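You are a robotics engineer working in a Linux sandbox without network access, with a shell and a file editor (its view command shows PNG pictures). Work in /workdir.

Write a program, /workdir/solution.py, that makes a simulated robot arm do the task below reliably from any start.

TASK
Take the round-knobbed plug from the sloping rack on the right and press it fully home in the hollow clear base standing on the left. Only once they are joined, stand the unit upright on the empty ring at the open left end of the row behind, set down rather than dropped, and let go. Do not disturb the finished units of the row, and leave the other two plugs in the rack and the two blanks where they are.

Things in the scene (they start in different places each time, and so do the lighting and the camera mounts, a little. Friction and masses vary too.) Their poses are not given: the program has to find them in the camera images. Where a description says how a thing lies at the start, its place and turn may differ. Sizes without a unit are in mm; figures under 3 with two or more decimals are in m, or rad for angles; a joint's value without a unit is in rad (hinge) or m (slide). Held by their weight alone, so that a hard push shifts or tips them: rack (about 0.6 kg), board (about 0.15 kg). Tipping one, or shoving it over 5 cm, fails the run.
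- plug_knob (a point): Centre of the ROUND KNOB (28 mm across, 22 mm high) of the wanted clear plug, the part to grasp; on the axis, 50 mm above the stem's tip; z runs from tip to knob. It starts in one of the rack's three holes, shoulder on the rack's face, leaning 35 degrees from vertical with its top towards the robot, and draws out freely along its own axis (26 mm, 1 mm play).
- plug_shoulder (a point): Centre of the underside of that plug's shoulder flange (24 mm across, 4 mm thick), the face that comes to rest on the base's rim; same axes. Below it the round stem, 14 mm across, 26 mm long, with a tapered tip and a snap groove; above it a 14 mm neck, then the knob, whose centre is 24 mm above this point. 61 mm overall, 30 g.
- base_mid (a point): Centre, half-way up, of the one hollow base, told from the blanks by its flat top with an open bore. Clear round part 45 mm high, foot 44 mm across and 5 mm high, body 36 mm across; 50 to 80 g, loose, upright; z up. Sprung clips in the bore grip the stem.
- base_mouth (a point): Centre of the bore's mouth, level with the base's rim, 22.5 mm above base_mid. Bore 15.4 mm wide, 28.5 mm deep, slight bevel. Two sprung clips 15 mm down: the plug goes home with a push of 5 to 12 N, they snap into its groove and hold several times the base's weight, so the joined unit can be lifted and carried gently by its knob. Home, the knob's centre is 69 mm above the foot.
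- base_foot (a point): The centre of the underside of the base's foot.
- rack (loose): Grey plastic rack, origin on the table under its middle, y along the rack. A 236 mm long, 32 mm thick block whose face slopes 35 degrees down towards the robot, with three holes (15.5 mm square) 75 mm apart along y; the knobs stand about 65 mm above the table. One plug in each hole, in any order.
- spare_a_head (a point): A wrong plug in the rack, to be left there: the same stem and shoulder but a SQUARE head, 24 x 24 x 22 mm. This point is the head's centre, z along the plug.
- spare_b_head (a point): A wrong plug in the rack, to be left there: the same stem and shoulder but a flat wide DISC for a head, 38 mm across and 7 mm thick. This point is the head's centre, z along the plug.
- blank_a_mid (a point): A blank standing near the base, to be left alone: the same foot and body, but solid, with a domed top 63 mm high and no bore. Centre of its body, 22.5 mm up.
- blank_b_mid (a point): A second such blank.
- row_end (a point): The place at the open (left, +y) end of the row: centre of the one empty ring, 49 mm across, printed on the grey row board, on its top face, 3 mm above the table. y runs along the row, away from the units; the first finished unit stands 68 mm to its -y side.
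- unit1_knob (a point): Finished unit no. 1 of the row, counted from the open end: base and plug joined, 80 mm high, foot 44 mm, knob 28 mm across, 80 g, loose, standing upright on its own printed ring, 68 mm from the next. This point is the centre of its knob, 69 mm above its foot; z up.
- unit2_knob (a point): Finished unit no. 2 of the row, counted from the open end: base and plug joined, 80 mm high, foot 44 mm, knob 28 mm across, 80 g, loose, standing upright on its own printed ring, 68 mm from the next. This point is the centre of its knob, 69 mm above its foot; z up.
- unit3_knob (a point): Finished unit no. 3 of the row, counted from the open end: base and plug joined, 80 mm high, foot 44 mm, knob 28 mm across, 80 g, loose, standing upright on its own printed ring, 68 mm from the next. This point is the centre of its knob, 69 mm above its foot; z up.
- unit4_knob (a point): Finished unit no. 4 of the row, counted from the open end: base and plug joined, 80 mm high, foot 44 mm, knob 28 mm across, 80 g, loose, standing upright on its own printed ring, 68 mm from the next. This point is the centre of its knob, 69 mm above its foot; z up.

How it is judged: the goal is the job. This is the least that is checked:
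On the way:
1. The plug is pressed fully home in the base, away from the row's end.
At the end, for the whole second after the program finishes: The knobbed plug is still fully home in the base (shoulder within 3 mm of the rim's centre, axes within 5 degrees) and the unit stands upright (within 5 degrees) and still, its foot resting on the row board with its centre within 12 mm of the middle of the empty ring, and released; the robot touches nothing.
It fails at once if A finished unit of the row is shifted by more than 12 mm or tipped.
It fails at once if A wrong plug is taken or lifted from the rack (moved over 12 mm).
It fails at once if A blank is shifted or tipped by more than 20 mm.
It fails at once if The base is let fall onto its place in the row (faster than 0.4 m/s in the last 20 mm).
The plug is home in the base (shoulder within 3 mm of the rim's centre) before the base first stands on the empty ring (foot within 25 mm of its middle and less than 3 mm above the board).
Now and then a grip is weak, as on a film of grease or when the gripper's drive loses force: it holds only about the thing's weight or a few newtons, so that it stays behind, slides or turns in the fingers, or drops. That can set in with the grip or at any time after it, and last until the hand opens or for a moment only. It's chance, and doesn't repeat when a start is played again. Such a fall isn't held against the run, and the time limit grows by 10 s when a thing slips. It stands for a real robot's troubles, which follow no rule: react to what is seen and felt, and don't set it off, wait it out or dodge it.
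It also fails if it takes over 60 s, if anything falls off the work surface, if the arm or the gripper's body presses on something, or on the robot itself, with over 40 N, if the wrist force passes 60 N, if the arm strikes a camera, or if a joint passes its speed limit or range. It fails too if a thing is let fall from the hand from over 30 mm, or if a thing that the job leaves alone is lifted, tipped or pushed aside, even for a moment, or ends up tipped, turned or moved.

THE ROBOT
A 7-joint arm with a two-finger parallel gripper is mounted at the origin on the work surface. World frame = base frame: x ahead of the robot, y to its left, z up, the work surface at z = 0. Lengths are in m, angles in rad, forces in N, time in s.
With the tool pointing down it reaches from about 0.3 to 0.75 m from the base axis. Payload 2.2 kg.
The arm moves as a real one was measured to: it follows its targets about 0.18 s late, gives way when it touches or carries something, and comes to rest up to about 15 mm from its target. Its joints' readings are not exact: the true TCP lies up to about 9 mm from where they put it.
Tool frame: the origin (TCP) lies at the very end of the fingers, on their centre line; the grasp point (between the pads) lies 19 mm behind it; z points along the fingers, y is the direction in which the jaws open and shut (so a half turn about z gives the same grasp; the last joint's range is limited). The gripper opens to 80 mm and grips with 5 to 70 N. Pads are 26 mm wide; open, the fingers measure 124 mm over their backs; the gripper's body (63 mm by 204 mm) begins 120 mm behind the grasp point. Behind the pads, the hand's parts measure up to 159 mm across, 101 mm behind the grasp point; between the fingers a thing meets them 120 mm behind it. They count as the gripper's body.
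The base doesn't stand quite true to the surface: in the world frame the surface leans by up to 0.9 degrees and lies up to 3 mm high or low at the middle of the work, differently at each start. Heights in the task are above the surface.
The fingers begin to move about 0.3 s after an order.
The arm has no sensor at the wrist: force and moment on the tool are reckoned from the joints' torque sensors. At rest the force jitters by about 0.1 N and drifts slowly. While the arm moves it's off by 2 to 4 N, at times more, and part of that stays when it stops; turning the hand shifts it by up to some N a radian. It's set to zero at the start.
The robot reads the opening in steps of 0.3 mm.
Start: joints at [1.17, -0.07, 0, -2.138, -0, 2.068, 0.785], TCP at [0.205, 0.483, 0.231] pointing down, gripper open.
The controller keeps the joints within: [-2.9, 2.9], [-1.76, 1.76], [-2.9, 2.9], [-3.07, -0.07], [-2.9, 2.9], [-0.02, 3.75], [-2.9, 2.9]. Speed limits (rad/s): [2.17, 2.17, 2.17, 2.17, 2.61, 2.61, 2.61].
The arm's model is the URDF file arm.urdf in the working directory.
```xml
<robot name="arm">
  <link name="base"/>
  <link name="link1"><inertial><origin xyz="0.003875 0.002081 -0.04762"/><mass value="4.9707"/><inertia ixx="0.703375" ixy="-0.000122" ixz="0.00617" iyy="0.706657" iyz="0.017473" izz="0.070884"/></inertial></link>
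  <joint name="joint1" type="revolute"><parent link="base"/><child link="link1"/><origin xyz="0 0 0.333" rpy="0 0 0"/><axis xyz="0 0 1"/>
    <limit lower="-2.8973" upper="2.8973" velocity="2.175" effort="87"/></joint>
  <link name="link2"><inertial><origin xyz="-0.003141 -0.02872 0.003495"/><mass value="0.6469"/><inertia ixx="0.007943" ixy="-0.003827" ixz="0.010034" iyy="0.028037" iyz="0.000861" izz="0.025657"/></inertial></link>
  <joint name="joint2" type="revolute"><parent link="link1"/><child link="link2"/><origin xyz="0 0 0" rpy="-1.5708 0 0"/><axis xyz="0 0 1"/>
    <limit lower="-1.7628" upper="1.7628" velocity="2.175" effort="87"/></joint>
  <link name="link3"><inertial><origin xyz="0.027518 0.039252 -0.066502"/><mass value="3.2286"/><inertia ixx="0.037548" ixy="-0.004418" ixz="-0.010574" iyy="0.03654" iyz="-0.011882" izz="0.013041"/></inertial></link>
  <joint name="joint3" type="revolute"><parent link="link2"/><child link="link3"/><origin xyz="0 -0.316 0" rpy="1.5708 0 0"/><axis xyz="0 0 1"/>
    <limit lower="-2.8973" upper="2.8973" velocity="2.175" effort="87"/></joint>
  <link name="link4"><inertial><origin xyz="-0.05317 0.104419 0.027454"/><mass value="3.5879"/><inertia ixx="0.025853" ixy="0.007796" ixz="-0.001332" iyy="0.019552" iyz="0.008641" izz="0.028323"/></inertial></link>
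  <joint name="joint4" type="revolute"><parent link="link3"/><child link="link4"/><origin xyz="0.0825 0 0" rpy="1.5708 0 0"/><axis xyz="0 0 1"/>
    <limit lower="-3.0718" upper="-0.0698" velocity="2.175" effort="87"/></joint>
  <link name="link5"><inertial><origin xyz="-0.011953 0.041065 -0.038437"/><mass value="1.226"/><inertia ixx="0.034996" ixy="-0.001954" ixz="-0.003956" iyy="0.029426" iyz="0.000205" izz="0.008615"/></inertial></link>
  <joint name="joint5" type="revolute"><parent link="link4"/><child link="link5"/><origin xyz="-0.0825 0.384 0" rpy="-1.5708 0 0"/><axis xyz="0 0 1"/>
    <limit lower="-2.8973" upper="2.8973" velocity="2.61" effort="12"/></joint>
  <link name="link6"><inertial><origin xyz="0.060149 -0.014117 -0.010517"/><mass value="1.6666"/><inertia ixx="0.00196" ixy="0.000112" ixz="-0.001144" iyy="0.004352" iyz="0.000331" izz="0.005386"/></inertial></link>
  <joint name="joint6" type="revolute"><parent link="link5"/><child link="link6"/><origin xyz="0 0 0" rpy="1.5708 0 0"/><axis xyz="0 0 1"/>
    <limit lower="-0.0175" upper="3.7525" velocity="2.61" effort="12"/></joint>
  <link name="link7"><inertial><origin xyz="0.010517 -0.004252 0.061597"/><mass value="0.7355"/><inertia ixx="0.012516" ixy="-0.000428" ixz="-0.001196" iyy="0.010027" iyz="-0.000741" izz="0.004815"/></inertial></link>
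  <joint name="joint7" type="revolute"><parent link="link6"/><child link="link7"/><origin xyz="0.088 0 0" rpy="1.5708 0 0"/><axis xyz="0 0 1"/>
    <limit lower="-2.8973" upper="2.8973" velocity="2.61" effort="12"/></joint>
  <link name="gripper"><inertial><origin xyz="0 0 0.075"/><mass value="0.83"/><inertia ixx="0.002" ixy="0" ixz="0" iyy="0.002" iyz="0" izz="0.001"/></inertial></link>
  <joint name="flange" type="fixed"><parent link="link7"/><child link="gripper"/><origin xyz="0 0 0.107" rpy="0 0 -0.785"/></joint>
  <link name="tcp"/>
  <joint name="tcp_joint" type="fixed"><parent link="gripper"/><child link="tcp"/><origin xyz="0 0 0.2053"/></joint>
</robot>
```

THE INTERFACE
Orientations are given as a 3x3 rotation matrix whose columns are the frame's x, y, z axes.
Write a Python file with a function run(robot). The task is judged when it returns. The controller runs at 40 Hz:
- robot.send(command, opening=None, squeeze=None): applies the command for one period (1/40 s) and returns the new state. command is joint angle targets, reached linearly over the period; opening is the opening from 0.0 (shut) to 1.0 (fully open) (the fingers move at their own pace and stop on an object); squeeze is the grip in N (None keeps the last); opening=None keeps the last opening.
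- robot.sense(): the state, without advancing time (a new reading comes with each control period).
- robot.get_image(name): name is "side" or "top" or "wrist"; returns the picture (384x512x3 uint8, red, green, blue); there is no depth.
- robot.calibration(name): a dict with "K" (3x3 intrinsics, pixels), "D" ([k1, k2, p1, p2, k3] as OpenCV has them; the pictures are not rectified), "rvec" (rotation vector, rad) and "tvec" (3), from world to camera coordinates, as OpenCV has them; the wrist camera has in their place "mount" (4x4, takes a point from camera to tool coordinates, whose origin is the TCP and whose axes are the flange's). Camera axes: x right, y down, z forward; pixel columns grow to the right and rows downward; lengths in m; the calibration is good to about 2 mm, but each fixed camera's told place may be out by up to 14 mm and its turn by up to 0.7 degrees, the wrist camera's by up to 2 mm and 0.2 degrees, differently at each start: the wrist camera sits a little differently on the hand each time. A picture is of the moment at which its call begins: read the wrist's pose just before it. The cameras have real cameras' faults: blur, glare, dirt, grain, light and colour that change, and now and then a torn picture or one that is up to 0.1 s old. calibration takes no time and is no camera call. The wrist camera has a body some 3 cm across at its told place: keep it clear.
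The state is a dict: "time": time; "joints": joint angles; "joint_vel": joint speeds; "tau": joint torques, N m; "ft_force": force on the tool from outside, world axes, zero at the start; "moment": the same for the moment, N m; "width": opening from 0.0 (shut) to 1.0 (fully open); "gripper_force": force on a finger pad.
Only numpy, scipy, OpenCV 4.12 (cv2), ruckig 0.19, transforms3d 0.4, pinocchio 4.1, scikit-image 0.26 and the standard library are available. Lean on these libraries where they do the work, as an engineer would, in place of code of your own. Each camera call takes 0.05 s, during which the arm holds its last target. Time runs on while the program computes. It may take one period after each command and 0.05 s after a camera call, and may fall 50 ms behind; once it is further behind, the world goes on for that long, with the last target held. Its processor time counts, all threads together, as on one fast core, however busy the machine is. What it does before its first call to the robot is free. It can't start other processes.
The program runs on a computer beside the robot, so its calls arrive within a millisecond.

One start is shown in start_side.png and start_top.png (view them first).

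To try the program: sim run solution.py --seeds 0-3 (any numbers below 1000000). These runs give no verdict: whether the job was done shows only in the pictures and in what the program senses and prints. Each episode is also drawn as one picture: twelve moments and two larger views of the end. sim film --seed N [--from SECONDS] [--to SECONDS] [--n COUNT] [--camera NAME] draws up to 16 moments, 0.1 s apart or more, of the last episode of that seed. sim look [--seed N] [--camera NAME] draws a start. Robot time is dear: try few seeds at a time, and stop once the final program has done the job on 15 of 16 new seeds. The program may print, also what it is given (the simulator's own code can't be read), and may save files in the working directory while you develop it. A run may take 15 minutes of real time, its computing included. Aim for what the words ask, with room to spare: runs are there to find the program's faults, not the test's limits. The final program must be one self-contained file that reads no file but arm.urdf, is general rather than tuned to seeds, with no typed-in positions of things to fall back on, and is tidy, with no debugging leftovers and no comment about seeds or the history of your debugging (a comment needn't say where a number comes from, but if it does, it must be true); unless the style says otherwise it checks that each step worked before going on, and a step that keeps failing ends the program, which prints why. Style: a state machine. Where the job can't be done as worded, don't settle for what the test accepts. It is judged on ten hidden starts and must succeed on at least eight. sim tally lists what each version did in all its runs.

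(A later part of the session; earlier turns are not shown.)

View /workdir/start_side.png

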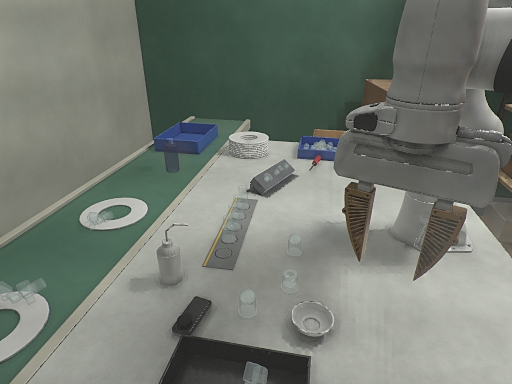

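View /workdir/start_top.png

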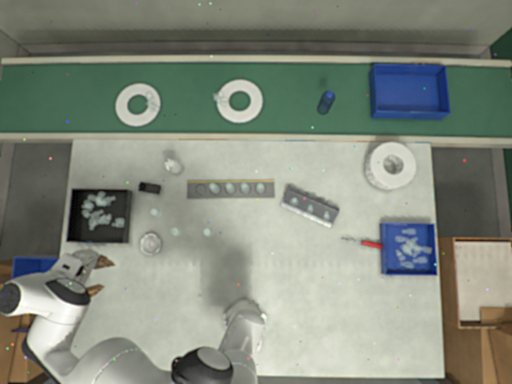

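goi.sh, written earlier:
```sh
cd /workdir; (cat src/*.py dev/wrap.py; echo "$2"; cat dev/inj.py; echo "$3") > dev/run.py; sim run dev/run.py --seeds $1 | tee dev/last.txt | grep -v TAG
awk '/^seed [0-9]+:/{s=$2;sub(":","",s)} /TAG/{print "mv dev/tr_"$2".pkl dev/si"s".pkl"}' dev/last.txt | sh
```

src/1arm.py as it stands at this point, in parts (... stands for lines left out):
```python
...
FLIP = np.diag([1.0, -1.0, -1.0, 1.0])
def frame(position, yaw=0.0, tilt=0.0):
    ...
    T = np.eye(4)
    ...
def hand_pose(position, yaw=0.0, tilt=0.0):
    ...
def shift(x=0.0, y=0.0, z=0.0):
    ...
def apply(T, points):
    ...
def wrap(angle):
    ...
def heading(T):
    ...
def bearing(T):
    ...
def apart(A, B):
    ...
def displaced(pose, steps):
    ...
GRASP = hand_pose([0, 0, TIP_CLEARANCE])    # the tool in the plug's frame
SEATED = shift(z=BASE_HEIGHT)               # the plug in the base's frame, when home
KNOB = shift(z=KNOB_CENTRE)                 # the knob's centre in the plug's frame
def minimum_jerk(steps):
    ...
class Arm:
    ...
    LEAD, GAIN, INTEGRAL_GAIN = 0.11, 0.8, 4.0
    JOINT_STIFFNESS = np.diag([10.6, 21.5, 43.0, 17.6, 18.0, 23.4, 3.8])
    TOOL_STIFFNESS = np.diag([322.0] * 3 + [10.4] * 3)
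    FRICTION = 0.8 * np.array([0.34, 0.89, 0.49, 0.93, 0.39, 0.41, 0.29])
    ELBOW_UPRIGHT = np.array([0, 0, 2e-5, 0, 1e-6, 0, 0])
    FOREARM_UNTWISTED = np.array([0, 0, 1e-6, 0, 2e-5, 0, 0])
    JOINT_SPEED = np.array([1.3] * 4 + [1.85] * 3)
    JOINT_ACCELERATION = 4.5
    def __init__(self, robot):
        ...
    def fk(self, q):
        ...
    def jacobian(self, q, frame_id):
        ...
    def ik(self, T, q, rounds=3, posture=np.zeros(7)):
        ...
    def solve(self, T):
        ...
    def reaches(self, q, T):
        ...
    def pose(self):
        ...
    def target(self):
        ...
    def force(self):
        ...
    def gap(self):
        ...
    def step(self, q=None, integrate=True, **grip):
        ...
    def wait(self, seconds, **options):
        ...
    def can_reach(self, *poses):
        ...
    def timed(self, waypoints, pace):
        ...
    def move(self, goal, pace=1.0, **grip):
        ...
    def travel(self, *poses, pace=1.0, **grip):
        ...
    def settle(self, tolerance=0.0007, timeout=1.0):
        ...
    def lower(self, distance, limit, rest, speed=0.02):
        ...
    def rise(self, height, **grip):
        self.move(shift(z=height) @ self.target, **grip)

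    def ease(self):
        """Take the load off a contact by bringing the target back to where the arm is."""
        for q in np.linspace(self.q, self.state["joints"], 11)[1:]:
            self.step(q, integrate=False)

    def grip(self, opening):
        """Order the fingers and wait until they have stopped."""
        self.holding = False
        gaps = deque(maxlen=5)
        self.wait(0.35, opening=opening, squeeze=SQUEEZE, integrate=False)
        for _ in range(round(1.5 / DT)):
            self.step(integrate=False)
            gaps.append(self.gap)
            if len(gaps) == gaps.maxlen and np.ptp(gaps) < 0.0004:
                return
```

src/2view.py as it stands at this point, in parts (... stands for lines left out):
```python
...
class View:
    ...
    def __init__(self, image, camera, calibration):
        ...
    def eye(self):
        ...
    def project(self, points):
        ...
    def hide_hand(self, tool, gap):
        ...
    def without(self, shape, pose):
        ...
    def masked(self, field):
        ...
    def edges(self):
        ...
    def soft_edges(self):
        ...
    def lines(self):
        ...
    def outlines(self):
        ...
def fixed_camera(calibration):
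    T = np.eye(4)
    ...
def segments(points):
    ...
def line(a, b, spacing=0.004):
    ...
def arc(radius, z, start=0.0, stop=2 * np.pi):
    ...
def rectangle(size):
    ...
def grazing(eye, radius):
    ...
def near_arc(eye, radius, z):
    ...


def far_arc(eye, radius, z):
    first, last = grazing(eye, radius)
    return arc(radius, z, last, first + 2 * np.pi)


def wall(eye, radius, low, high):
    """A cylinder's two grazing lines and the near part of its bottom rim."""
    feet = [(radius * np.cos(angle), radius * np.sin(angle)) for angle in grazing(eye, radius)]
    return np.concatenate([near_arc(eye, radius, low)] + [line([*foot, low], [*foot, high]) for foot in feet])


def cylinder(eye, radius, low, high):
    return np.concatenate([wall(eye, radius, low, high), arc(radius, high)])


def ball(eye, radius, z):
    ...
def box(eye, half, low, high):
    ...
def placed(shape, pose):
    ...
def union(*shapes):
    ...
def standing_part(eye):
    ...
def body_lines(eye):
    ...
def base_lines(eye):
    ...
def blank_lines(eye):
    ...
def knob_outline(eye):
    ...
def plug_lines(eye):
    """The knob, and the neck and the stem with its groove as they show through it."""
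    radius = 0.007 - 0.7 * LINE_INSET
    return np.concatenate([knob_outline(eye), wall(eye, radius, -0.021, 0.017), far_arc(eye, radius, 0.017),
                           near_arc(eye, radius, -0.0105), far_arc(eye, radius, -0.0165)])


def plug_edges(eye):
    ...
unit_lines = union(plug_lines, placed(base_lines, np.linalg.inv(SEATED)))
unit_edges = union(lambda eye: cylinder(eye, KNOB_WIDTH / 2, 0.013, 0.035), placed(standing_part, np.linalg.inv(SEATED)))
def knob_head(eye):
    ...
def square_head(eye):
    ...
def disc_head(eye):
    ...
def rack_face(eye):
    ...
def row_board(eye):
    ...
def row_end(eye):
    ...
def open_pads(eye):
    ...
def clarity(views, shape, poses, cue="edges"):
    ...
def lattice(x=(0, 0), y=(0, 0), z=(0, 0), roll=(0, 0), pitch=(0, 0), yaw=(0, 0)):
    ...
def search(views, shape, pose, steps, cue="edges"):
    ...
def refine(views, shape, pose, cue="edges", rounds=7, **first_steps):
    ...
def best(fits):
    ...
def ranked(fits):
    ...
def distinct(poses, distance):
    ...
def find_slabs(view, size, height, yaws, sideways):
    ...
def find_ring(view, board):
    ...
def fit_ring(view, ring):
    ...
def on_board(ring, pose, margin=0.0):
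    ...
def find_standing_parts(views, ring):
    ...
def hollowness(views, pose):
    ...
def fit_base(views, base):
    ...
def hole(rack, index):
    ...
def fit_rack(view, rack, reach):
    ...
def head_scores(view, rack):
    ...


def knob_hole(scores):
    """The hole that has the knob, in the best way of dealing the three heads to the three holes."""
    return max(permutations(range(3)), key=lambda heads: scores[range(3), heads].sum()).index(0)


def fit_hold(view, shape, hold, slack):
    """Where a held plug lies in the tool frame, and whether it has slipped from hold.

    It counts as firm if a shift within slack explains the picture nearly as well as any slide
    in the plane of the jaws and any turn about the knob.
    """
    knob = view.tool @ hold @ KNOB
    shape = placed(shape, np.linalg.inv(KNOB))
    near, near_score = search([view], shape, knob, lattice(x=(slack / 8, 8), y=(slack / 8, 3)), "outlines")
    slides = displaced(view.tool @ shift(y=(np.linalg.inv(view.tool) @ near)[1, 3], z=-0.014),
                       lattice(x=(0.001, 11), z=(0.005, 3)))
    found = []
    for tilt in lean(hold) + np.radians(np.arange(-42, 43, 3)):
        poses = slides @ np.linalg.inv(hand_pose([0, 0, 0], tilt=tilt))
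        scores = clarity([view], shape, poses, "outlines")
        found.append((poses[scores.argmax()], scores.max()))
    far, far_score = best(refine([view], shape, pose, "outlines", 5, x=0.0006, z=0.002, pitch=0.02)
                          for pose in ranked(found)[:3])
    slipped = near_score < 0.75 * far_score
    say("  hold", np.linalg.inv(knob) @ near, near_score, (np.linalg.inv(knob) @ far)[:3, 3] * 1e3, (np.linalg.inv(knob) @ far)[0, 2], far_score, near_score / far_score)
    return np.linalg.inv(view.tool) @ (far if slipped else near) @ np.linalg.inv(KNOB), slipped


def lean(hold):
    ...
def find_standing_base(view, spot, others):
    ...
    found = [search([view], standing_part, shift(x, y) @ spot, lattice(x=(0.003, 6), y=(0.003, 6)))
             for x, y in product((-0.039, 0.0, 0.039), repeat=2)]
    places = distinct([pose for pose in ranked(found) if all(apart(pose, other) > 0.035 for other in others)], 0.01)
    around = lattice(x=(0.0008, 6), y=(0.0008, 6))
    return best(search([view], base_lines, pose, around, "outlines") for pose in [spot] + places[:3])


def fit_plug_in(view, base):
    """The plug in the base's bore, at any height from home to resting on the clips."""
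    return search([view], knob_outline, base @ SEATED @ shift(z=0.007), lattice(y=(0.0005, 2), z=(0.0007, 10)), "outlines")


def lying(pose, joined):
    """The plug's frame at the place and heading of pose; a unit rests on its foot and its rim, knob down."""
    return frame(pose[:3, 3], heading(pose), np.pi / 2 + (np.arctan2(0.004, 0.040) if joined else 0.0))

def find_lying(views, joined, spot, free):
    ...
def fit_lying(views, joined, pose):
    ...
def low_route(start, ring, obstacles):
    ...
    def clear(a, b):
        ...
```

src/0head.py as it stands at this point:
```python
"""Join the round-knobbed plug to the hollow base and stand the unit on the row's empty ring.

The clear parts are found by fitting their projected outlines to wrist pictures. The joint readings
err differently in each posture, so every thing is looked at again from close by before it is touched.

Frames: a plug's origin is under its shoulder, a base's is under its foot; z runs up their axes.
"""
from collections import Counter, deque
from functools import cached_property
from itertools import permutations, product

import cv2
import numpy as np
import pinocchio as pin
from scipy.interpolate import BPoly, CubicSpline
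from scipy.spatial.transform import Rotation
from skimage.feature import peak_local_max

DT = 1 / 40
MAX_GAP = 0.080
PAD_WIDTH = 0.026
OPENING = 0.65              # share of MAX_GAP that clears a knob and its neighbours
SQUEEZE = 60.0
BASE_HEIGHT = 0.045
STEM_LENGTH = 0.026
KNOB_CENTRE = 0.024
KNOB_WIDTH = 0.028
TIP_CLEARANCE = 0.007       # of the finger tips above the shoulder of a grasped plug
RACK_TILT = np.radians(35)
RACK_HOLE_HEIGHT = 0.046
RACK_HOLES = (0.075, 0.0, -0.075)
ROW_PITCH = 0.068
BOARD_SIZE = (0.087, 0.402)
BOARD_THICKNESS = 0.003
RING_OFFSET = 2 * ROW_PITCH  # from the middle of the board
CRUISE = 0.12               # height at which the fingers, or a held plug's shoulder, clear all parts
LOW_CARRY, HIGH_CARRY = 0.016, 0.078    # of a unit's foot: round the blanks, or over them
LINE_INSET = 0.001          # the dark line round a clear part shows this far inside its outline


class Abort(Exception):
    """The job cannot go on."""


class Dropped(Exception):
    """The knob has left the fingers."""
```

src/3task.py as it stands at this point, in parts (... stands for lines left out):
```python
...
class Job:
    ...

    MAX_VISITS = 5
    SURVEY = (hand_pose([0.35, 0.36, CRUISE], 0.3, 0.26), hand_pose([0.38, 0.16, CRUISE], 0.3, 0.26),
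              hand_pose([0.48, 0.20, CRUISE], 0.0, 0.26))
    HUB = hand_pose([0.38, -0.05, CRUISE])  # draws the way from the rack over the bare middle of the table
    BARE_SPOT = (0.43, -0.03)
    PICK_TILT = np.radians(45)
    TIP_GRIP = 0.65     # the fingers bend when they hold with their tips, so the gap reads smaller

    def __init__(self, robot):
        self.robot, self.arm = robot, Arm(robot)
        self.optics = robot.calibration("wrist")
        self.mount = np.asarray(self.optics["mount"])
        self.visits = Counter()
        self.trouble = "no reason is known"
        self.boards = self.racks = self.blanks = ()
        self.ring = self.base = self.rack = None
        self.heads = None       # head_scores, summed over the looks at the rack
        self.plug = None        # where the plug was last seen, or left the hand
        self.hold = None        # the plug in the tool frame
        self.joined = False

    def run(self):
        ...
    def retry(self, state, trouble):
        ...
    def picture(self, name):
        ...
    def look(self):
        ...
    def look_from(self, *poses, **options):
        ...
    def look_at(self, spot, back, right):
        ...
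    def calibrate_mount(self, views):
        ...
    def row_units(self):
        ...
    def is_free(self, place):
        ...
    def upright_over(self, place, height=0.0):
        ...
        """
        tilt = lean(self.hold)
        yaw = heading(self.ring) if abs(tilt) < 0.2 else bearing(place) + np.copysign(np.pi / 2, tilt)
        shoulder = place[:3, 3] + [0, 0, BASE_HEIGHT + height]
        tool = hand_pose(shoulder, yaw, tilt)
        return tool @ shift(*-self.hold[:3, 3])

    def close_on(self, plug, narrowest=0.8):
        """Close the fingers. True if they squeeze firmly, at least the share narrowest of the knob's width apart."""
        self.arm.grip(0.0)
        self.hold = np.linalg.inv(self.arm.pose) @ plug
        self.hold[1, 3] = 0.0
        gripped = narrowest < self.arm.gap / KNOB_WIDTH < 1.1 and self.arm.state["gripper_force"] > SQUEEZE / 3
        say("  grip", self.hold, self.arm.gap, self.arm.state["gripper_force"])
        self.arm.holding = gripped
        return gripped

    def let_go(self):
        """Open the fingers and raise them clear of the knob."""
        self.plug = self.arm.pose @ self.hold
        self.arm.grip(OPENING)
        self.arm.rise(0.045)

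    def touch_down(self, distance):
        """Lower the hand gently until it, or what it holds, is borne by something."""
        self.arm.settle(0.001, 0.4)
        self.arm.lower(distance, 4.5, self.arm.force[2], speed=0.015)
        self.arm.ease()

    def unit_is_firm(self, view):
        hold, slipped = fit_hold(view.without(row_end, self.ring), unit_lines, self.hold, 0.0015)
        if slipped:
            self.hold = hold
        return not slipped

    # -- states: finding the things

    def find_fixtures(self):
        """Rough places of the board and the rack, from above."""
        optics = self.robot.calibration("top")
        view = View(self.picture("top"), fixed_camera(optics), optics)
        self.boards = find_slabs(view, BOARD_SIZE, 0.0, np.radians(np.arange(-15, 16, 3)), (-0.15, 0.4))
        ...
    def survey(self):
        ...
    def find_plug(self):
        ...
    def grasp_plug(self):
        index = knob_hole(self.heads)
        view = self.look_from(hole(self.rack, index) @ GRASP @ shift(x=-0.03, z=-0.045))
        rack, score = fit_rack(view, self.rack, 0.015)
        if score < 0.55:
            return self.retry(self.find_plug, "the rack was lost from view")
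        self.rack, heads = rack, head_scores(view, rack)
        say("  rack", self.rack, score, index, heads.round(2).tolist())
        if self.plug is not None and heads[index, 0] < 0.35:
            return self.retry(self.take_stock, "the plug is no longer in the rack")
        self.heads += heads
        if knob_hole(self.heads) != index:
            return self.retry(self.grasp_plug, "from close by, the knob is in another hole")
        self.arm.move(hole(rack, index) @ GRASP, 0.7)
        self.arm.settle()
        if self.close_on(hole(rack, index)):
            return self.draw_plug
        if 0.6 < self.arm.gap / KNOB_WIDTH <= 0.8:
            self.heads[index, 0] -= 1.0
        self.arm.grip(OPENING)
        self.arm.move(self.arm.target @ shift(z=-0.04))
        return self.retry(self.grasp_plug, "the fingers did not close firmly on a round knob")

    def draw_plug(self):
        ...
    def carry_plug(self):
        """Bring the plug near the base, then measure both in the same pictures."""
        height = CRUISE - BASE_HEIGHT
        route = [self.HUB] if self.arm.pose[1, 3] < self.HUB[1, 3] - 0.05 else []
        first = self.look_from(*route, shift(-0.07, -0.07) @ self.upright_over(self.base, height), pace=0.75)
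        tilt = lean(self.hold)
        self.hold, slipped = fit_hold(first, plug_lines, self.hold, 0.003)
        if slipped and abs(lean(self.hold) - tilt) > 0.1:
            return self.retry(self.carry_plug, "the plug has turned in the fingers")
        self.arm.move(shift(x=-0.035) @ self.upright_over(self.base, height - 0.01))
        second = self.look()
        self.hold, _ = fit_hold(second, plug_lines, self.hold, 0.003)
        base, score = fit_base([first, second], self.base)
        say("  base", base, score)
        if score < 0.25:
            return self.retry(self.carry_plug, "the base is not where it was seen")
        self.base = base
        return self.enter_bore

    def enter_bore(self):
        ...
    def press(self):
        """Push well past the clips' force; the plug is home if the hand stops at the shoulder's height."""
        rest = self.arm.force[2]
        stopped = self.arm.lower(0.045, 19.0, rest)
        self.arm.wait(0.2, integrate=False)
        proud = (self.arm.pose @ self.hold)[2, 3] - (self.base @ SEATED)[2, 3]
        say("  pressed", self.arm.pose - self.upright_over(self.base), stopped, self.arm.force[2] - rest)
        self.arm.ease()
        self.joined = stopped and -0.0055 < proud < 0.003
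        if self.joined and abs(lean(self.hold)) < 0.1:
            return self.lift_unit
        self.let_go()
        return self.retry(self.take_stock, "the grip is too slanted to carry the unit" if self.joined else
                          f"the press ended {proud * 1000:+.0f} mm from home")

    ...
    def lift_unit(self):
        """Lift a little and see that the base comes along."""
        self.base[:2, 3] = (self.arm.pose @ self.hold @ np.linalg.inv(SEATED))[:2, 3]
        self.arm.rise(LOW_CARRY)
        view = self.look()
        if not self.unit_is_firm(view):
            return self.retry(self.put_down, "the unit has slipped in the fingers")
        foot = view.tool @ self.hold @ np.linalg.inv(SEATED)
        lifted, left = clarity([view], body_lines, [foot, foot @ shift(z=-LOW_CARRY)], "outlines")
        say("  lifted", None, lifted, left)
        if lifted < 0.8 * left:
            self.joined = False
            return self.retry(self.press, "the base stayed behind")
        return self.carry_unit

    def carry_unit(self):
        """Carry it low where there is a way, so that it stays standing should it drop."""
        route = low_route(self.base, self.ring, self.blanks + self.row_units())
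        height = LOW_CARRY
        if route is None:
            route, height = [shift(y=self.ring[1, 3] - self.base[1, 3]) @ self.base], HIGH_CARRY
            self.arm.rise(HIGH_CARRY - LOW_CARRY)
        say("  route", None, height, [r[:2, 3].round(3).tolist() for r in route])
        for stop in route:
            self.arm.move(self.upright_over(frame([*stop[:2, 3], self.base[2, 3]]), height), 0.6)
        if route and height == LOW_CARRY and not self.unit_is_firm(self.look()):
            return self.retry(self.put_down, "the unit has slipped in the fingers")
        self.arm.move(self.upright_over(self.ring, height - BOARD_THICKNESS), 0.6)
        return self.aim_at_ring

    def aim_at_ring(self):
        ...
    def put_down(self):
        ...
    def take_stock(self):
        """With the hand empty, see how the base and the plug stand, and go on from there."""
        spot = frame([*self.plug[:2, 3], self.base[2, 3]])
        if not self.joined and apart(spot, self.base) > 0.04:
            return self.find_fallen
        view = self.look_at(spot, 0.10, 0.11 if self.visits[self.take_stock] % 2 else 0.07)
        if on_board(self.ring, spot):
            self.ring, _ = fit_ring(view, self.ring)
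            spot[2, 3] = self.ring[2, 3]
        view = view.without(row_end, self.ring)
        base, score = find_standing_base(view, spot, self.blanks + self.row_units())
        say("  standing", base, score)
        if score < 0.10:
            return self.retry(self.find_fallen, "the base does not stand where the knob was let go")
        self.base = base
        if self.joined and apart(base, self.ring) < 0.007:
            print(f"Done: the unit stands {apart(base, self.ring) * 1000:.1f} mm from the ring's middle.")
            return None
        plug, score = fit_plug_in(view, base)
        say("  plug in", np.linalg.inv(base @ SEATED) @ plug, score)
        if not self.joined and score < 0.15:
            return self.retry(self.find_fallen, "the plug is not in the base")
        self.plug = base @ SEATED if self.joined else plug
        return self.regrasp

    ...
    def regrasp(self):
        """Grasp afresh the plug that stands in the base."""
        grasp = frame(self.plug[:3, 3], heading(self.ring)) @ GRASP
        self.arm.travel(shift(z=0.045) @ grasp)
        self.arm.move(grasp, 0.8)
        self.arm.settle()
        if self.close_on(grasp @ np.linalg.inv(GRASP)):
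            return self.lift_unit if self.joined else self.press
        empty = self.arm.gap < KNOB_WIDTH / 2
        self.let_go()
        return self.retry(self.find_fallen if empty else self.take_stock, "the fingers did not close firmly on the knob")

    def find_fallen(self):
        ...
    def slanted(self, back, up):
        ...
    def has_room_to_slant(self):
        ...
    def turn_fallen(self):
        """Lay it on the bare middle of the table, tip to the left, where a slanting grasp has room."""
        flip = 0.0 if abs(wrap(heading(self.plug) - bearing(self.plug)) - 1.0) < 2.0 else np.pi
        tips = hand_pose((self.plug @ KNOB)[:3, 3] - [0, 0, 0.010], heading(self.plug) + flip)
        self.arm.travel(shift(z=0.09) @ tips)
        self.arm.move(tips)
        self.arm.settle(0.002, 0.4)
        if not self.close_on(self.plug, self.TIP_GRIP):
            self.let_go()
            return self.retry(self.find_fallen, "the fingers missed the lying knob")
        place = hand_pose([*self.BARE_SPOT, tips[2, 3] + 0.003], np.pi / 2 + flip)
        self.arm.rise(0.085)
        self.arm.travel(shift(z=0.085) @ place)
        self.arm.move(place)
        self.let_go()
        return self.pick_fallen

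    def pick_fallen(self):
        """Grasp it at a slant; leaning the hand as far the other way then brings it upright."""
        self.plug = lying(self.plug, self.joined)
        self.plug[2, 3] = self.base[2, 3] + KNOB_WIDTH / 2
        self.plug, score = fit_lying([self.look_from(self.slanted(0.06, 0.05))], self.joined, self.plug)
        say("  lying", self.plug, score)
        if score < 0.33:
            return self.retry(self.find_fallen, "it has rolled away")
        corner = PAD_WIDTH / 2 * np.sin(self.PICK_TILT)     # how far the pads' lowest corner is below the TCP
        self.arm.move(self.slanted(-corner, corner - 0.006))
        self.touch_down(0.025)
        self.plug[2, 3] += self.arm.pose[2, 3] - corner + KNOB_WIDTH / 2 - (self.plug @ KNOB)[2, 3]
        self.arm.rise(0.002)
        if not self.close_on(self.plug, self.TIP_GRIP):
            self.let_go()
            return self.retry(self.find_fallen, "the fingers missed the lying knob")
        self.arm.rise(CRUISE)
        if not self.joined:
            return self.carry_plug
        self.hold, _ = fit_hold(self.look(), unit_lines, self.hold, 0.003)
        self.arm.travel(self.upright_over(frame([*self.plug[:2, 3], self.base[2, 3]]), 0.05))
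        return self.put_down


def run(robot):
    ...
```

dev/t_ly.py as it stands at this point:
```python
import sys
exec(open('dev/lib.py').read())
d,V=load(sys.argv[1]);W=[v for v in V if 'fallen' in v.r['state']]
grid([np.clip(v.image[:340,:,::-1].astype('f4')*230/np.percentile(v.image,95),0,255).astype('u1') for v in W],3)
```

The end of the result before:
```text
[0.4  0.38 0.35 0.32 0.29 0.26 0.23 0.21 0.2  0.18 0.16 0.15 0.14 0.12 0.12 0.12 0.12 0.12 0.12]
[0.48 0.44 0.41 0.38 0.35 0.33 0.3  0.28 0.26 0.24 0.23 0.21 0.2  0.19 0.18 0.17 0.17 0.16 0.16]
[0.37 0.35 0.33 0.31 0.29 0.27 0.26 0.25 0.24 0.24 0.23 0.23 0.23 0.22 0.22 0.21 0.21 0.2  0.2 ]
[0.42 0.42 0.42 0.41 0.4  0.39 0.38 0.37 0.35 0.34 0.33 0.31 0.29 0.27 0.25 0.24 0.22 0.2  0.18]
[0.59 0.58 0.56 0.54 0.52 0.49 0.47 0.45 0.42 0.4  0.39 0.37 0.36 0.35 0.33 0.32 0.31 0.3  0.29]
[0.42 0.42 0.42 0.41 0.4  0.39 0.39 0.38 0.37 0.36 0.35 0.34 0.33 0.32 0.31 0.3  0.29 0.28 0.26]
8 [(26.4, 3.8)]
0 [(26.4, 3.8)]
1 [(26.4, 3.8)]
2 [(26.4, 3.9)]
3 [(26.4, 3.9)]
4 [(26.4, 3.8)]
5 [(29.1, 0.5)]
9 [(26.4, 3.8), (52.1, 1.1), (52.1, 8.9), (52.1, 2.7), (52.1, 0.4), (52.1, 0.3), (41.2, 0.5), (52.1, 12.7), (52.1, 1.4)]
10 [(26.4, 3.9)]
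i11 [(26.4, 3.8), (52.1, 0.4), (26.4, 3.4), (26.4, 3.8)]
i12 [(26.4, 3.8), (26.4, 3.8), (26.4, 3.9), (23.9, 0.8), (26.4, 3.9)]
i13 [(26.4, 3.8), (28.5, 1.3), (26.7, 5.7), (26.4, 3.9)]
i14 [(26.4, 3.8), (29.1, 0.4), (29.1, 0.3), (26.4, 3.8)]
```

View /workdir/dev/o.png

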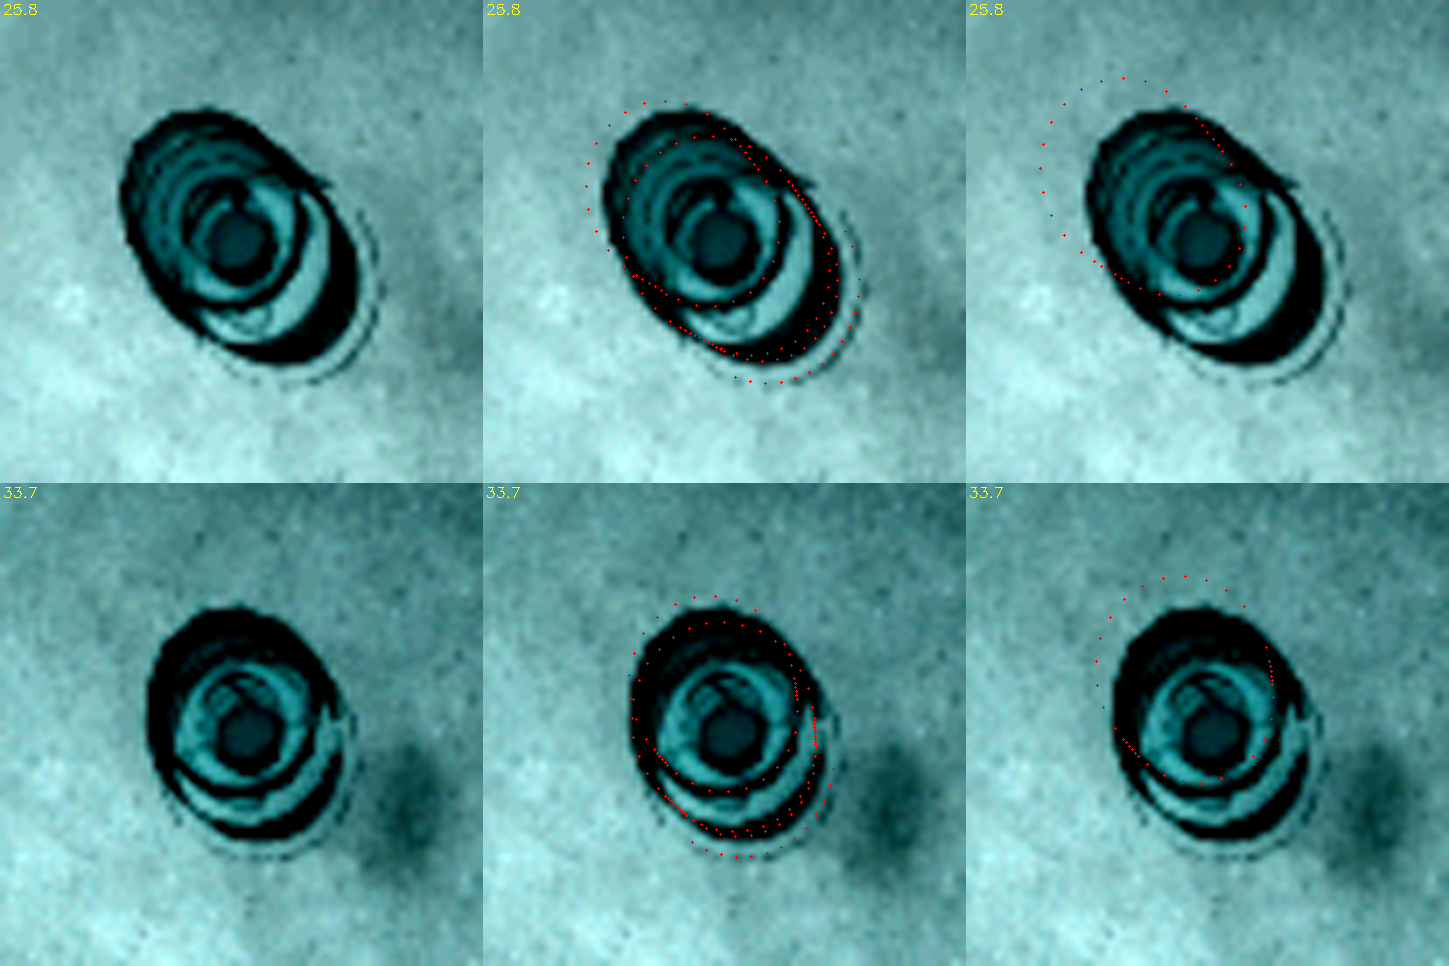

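```bash
cd /workdir; python - <<'E'
def sub(f,*pairs):
    s=open(f).read()
    for a,b in pairs:
        assert a in s,a
        s=s.replace(a,b)
    open(f,'w').write(s)
s=open('src/1arm.py').read()
i=s.index('    def grip(')
s=s[:i]+'''    def grip(self, opening):
        """Order the fingers and wait until they have stopped. Returns the gap at which they first touched."""
        self.holding = False
        gaps, touch = deque(maxlen=5), 0.0
        self.wait(0.3, opening=opening, squeeze=SQUEEZE, integrate=False)
        for _ in range(round(1.5 / DT)):
            self.step(integrate=False)
            gaps.append(self.gap)
            if self.state["gripper_force"] > 0.3:
                touch = max(touch, self.gap)
            if len(gaps) == gaps.maxlen and np.ptp(gaps) < 0.0004:
                break
        return touch


'''
open('src/1arm.py','w').write(s)
sub('src/2view.py',
("def fit_hold(view, shape, hold, slack):","def fit_hold(view, shape, hold, slack, share):"),
("explains the picture nearly as well as any slide\n    in the plane of the jaws and any turn about the knob.","scores that share of the best that any slide\n    in the plane of the jaws and any turn about the knob can score."),
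("near_score < 0.75 * far_score","near_score < share * far_score"),
('''def fit_plug_in(view, base):
    """The plug in the base's bore, at any height from home to resting on the clips."""
    return search([view], knob_outline, base @ SEATED @ shift(z=0.007), lattice(y=(0.0005, 2), z=(0.0007, 10)), "outlines")
''','''def knob_clarity(view, base):
    """How clearly a knob shows above the base, whether the plug is home or leans on the clips."""
    return search([view], knob_outline, base @ SEATED @ shift(z=0.005), lattice(y=(0.0007, 2), z=(0.001, 9)), "outlines")[1]
'''))
sub('src/0head.py',("KNOB_CENTRE =","CLIP_TRAVEL = 0.009         # how far from home a plug rests on the clips\nKNOB_CENTRE ="))
s=open('src/3task.py').read()
i=s.index('    def close_on');j=s.index('    def let_go')
s=s[:i]+'''    def close_on(self, plug):
        """Close the fingers. True if they now squeeze something firmly."""
        self.width_felt = self.arm.grip(0.0)
        self.hold = np.linalg.inv(self.arm.pose) @ plug
        self.hold[1, 3] = 0.0
        self.arm.holding = 0.65 < self.arm.gap / KNOB_WIDTH < 1.1 and self.arm.state["gripper_force"] > SQUEEZE / 3
        say("  grip", self.hold, self.width_felt, self.arm.gap, self.arm.state["gripper_force"])
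        return self.arm.holding

'''+s[j:]
i=s.index('    def unit_is_firm');j=s.index('    # -- states: finding')
s=s[:i]+'''    def plug_is_firm(self, view):
        self.hold, slipped = fit_hold(view, plug_lines, self.hold, 0.003, 0.75)
        return not slipped

    def unit_is_firm(self, view):
        self.hold, slipped = fit_hold(view.without(row_end, self.ring), unit_lines, self.hold, 0.0015, 0.65)
        return not slipped

'''+s[j:]
open('src/3task.py','w').write(s)
sub('src/3task.py',
("    TIP_GRIP = 0.65     # the fingers bend when they hold with their tips, so the gap reads smaller\n",""),
(", self.TIP_GRIP)",")"),
("        self.joined = False\n\n    def run","        self.width_felt = 0.0   # the gap at which the fingers last met something\n        self.play = 0.0         # how much lower in the fingers than hold the plug may be\n        self.joined = False\n\n    def run"),
('''        if self.close_on(hole(rack, index)):
            return self.draw_plug
        if 0.6 < self.arm.gap / KNOB_WIDTH <= 0.8:
            self.heads[index, 0] -= 1.0
''','''        firm = self.close_on(hole(rack, index))
        square = 0.020 < self.width_felt < 0.0245
        if firm and not square:
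            return self.draw_plug
        if square:
            self.heads[index, 0] -= 1.0
'''),
('''        self.hold, slipped = fit_hold(first, plug_lines, self.hold, 0.003)
        if slipped and abs(''','''        if not self.plug_is_firm(first) and abs('''),
("        self.hold, _ = fit_hold(second, plug_lines, self.hold, 0.003)\n","        self.plug_is_firm(second)\n"),
("        self.hold, _ = fit_hold(self.look(), unit_lines, self.hold, 0.003)\n","        self.unit_is_firm(self.look())\n"),
("        self.joined = stopped and -0.0055 < proud < 0.003\n","        self.joined = stopped and -0.0055 < proud < 0.004 + self.play\n        self.hold, self.play = self.hold @ shift(z=-np.clip(proud, 0.0, self.play)), 0.0\n"),
('''        plug, score = fit_plug_in(view, base)
        say("  plug in", np.linalg.inv(base @ SEATED) @ plug, score)
        if not self.joined and score < 0.15:''','''        say("  plug in", None, knob_clarity(view, base))
        if not self.joined and knob_clarity(view, base) < 0.18:'''),
("        self.plug = base @ SEATED if self.joined else plug\n",""),
('''        grasp = frame(self.plug[:3, 3], heading(self.ring)) @ GRASP
''','''        play = 0.0 if self.joined else CLIP_TRAVEL
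        grasp = frame(self.base[:3, 3], heading(self.ring)) @ SEATED @ shift(z=play) @ GRASP
'''),
("            return self.lift_unit if self.joined else self.press\n","            self.play = play\n            return self.lift_unit if self.joined else self.press\n"),
('"""Grasp afresh the plug that stands in the base."""','"""Grasp afresh the plug in the base; one that may rest on the clips is taken that much higher."""'))
E
sh dev/goi.sh 15 "WHEN='cur==\"enter_bore\" and p[2]<.074';LONG=90;WIDE=.358"| tail -n +10
sh dev/goi.sh 16 "WHEN='cur==\"carry_plug\" and p[1]>-.2';LONG=6;WIDE=.42"| tail -n +10
```

```text
      8.1 grasp_plug 
      9.8   rack [ 537.2 -452.1   40.4] 0.954 1 [[0.37, 0.22, 0.83], [0.75, 0.43, 0.16], [0.47, 0.56, 0.29]]
     12.0   grip [-0.6  0.   7.1] 0.026 0.024 60.0
     12.0 draw_plug 
     13.1 carry_plug 
     15.9   hold [0.4 0.  0. ] 0.301 [1.690e+00 1.000e-03 2.087e+00] 0.023 0.311 0.968
     17.5   hold [-0.4  0.   0. ] 0.309 [1.377e+00 1.000e-03 2.085e+00] 0.025 0.319 0.97
     17.5   basez [442.7 263.6   3.2] 4.905
     17.5   base [442.7 263.7   4.3] 0.542
     17.5 enter_bore 
     19.9   entered [-0.4 -0.1 17.6] False 0.024
     19.9 press 
     21.3   pressed [ 1.5  1.  -3. ] True 13.456
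     21.6 lift_unit 
     22.7   hold [ 0.  -0.2  0. ] 0.336 [ 0.716 -0.187  1.487] 0.007 0.341 0.985
     22.7   lifted  0.386 0.173
     22.7 carry_unit 
     22.7   route  0.016 [[0.513, 0.211]]
     24.3   hold [-0.  0.  0.] 0.344 [0.034 0.    0.382] -0.0 0.346 0.994
     25.6 aim_at_ring 
     25.7   ring [587.6 207.9   2.8] 0.903
     25.9   hold [ 0.8  0.2 -0. ] 0.178 [4.846 0.19  8.993] 0.045 0.191 0.932
     26.2 put_down 
     27.4   down [588.7 207.5   4.7] 0.003
     28.8 take_stock 
     30.3   standing [587.6 211.1   2.8] 0.257
    Done: the unit stands 2.9 mm from the ring's middle.
seed 15 drawn, picture: /workdir/pics/film_30_15.png
1 run
      7.9 grasp_plug 
      9.5   rack [ 493.5 -299.2   52.1] 0.929 1 [[0.33, 0.19, 0.76], [0.64, 0.39, 0.13], [0.37, 0.4, 0.24]]
     12.1   grip [-0.4  0.   7.3] 0.026 0.024 60.0
     12.1 draw_plug 
     13.2 carry_plug 
     14.1 INJECT 
    15.5 s: the knob left the fingers
     15.5 take_stock 
     15.5 find_fallen 
     19.1   lying  [0.13, 0.13, 0.78, 0.36, 0.09, 0.08, 0.07, 0.07, 0.12, 0.08, 0.08, 0.1, 0.1, 0.09, 0.24, 0.24]
     19.1   lying [379.5  43.2  18.4] 0.778
     19.1 turn_fallen 
     23.1   grip [-23.7   0.  -10.7] 0.026 0.024 59.985
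     29.2 pick_fallen 
     33.7   lying [423.2 -11.2  18.4] 0.488
     37.2   grip [13.1  0.   8.6] 0.026 0.024 60.025
     38.1 carry_plug 
     41.5   hold [ 3.  0. -0.] 0.283 [ 1.497 -0.003 -0.177] -0.108 0.37 0.765
     43.2   hold [2.6 0.  0. ] 0.272 [-1.646 -0.009 -0.191] -0.111 0.312 0.872
     43.2   basez [429.6 172.1   1.9] 4.43
     43.2   base [430.3 171.7   3.6] 0.522
     43.2 enter_bore 
     45.5   entered [ 0.3 -0.2 18.2] False 1.584
     45.5 press 
     47.4   pressed [-0.4  1.4 -3. ] True 20.254
    49.1 s: the grip is too slanted to carry the unit
     49.1 take_stock 
     51.0   standing [432.2 178.3   3.6] 0.441
     51.0   plug in  0.418
     51.0 regrasp 
     53.9   grip [1.3 0.  6.4] 0.026 0.024 60.0
     53.9 lift_unit 
     55.0   hold [-0.2  0.6  0. ] 0.351 [-0.537  0.563 -2.099] 0.007 0.381 0.92
     55.0   lifted  0.399 0.188
     55.0 carry_unit 
     55.0   route  0.016 [[0.59, 0.155]]
     57.0   hold [ 0.   0.4 -0. ] 0.365 [2.969 0.367 3.991] 0.037 0.4 0.914
     58.2 aim_at_ring 
     58.4   ring [668.3 156.8   9.8] 0.832
     58.5   hold [0.7 0.2 0. ] 0.256 [3.193 0.181 4.464] 0.037 0.294 0.87
     58.9 put_down 
seed 16 drawn, picture: /workdir/pics/film_31_16.png
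1 run
```

```bash
cd /workdir; head -3 dev/last.txt; python - <<'E'
exec(open('dev/lib.py').read())
o=[]
for n in ('i11','i16'):
    d,V=load(n);W=[v for v in V if v.r['state'] in('carry_plug','enter_bore')]
    for v in W[:2]:
        H=v.r['scene']['hold'];H2,_=fit_hold(v,plug_lines,H,.003,1.1)
        o+=[draw(v,[(plug_lines,v.tool@H)],(280,190),40,5),draw(v,[(plug_lines,v.tool@H2)],(280,190),40,5)];print(n,np.degrees([lean(H),lean(H2)]))
grid(o,4)
E
```

View /workdir/dev/o.png

```text
seed 16: stopped at 60.00 s: out of time (60.0 s, 2.57 s of it while the program computed)
  peaks (forces smoothed over 0.04 s; joint_speed as a share of its limit): {'wrist_N': 30.71, 'joint_speed': 0.71}
  printed:
i11 [-44.723 -51.7  ]
i11 [-51.7   -48.603]
i16 [-44.916 -51.132]
i16 [-44.916 -51.3  ]
```

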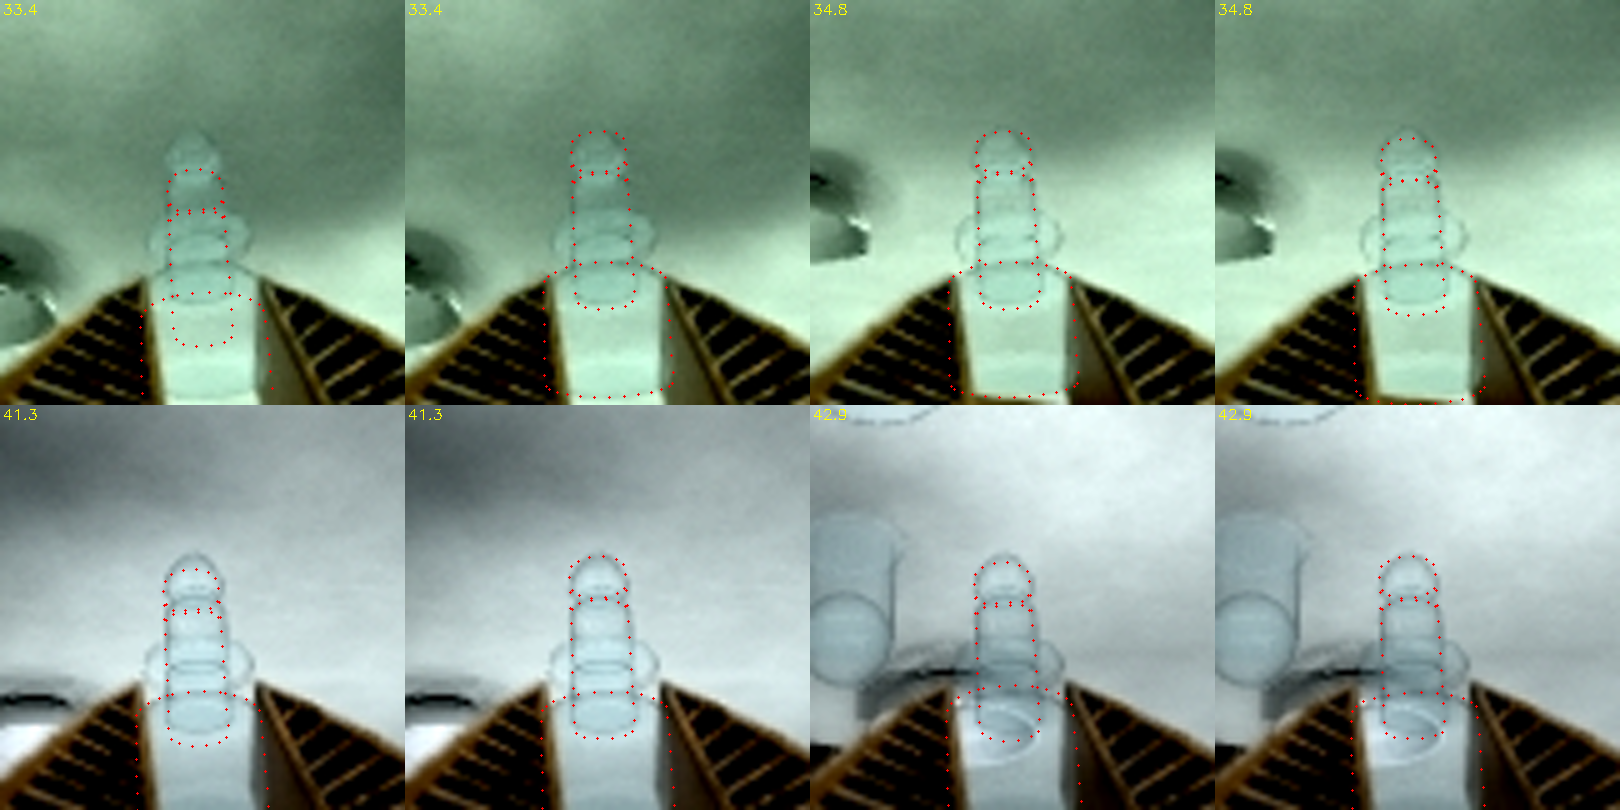

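```bash
cd /workdir; python - <<'E'
def sub(f,*pairs):
    s=open(f).read()
    for a,b in pairs:
        assert a in s,a
        s=s.replace(a,b)
    open(f,'w').write(s)
sub('src/2view.py',('''def wall(eye, radius, low, high):
    """A cylinder's two grazing lines and the near part of its bottom rim."""
    feet = [(radius * np.cos(angle), radius * np.sin(angle)) for angle in grazing(eye, radius)]
    return np.concatenate([near_arc(eye, radius, low)] + [line([*foot, low], [*foot, high]) for foot in feet])
''','''def sides(eye, radius, low, high):
    feet = [(radius * np.cos(angle), radius * np.sin(angle)) for angle in grazing(eye, radius)]
    return np.concatenate([line([*foot, low], [*foot, high]) for foot in feet])


def wall(eye, radius, low, high):
    """A cylinder's two grazing lines and the near part of its bottom rim."""
    return np.concatenate([near_arc(eye, radius, low), sides(eye, radius, low, high)])
'''),('''    """The knob, and the neck and the stem with its groove as they show through it."""
    radius = 0.007 - 0.7 * LINE_INSET
    return np.concatenate([knob_outline(eye), wall(eye, radius, -0.021, 0.017), far_arc(eye, radius, 0.017),
                           near_arc(eye, radius, -0.0105), far_arc(eye, radius, -0.0165)])
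''','''    """The knob, the neck and the stem with its groove and tip; from the side, also the shoulder."""
    radius, taper = 0.007 - 0.7 * LINE_INSET, -0.0197
    tip = ball(eye, radius, taper)
    parts = [knob_outline(eye), sides(eye, radius, taper, 0.017), far_arc(eye, radius, 0.017),
             near_arc(eye, radius, -0.0105), far_arc(eye, radius, -0.0165), tip[tip[:, 0, 2] < taper]]
    if np.hypot(*eye[:2]) > eye[2]:
        parts += [near_arc(eye, 0.012 - LINE_INSET, 0.0), far_arc(eye, 0.012 - LINE_INSET, 0.004)]
    return np.concatenate(parts)
'''))
sub('src/3task.py',('''        stopped = self.arm.lower(0.045, 19.0, rest)
        self.arm.wait(0.2, integrate=False)
''','''        for distance in (0.045, 0.015):     # twice, as the knock of bottoming can pass for the full force
            stopped = self.arm.lower(distance, 19.0, rest)
            self.arm.wait(0.15, integrate=False)
'''))
exec(open('dev/lib.py').read())
def say(n,T=None,*a):print(n,'' if T is None else np.round(T[:3,3]*1e3,1),*[np.round(x,3) for x in a])
o=[]
for n in ('i11','i16',4,5,9,'i12','i15'):
    d,V=load(n);W=[v for v in V if v.r['state'] in('carry_plug',)];H=W[0].r['scene']['hold'];print(n)
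    for v in W[:2]:
        H2,_=fit_hold(v,plug_lines,H,.003,1.1)
        if len(o)<4:o+=[draw(v,[(plug_lines,v.tool@H2)],(280,190),40,5)]
grid(o,4)
for n in ('i11','i16'):
    d,V=load(n)
    for st in('find_fallen','pick_fallen'):
        W=[v for v in V if v.r['state']==st]
        P={'i11':(.3447,.2124),'i16':(.3795,.0432)}[n] if st=='find_fallen' else None
        if P:say(n,*find_lying(W,False,shift(*P,W[0].r['scene']['base'][2,3]),lambda p:np.hypot(p[0,3]-P[0],p[1,3]-P[1])<.04)) if 0 else None
d,V=load('i16');A=Arm(Fake());F=np.array([s['ft_force'] for q,s in d['steps']]);t=np.array([s['time'] for q,s in d['steps']])
big=np.where(np.abs(F[:,2])>10)[0]
for i in big[np.r_[True,np.diff(big)>10]]:print(round(t[i],1),F[i:i+20,2].max().round(1),A.fk(d['steps'][i][1]['joints'])[:3,3]*1e3,A.fk(d['steps'][i][0])[2,3]*1e3)
E
```

View /workdir/dev/o.png

```text
i11
  hold [2.2 0.4 0. ] 0.112 [-0.236  0.366 -7.812] -0.112 0.202 0.553
  hold [1.1 0.4 0. ] 0.132 [ 0.156  0.372 -6.992] -0.082 0.252 0.526
i16
  hold [ 1.9 -0.4  0. ] 0.282 [ 0.31  -0.378 -0.255] -0.043 0.311 0.906
  hold [ 1.5 -0.4  0. ] 0.242 [ 0.016 -0.377 -0.27 ] -0.045 0.274 0.885
4
  hold [0.4 0.4 0. ] 0.229 [-0.416  0.374  1.697] -0.027 0.257 0.894
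  hold [0.7 0.4 0. ] 0.214 [1.252 0.374 1.069] 0.023 0.234 0.914
5
  hold [-1.5 -0.7  0. ] 0.305 [-0.36  -0.75   2.315] 0.0 0.323 0.943
  hold [-1.5 -0.8  0. ] 0.313 [-0.36  -0.75   2.315] -0.005 0.334 0.934
9
  hold [-0.4  0.4 -0. ] 0.334 [-0.073  0.375  0.633] 0.014 0.344 0.972
  hold [-0.4  0.4  0. ] 0.336 [0.845 0.376 2.213] 0.02 0.354 0.95
i12
  hold [ 0.4 -0.4 -0. ] 0.257 [-1.799 -0.375  1.373] -0.068 0.296 0.87
  hold [ 0.4 -0.4  0. ] 0.243 [-1.975 -0.375  1.219] -0.066 0.275 0.881
i15
  hold [0.4 0.  0. ] 0.304 [1.69  0.001 2.087] 0.023 0.314 0.969
  hold [0.4 0.  0. ] 0.312 [1.69  0.001 2.087] 0.023 0.32 0.974
21.9 20.3 [373.063  65.951   1.596] 8.452751479166409
27.7 34.3 [426.507 -29.624   8.158] 12.749077721427804
46.5 17.9 [426.565 180.654  61.276] 60.374767307202454
```

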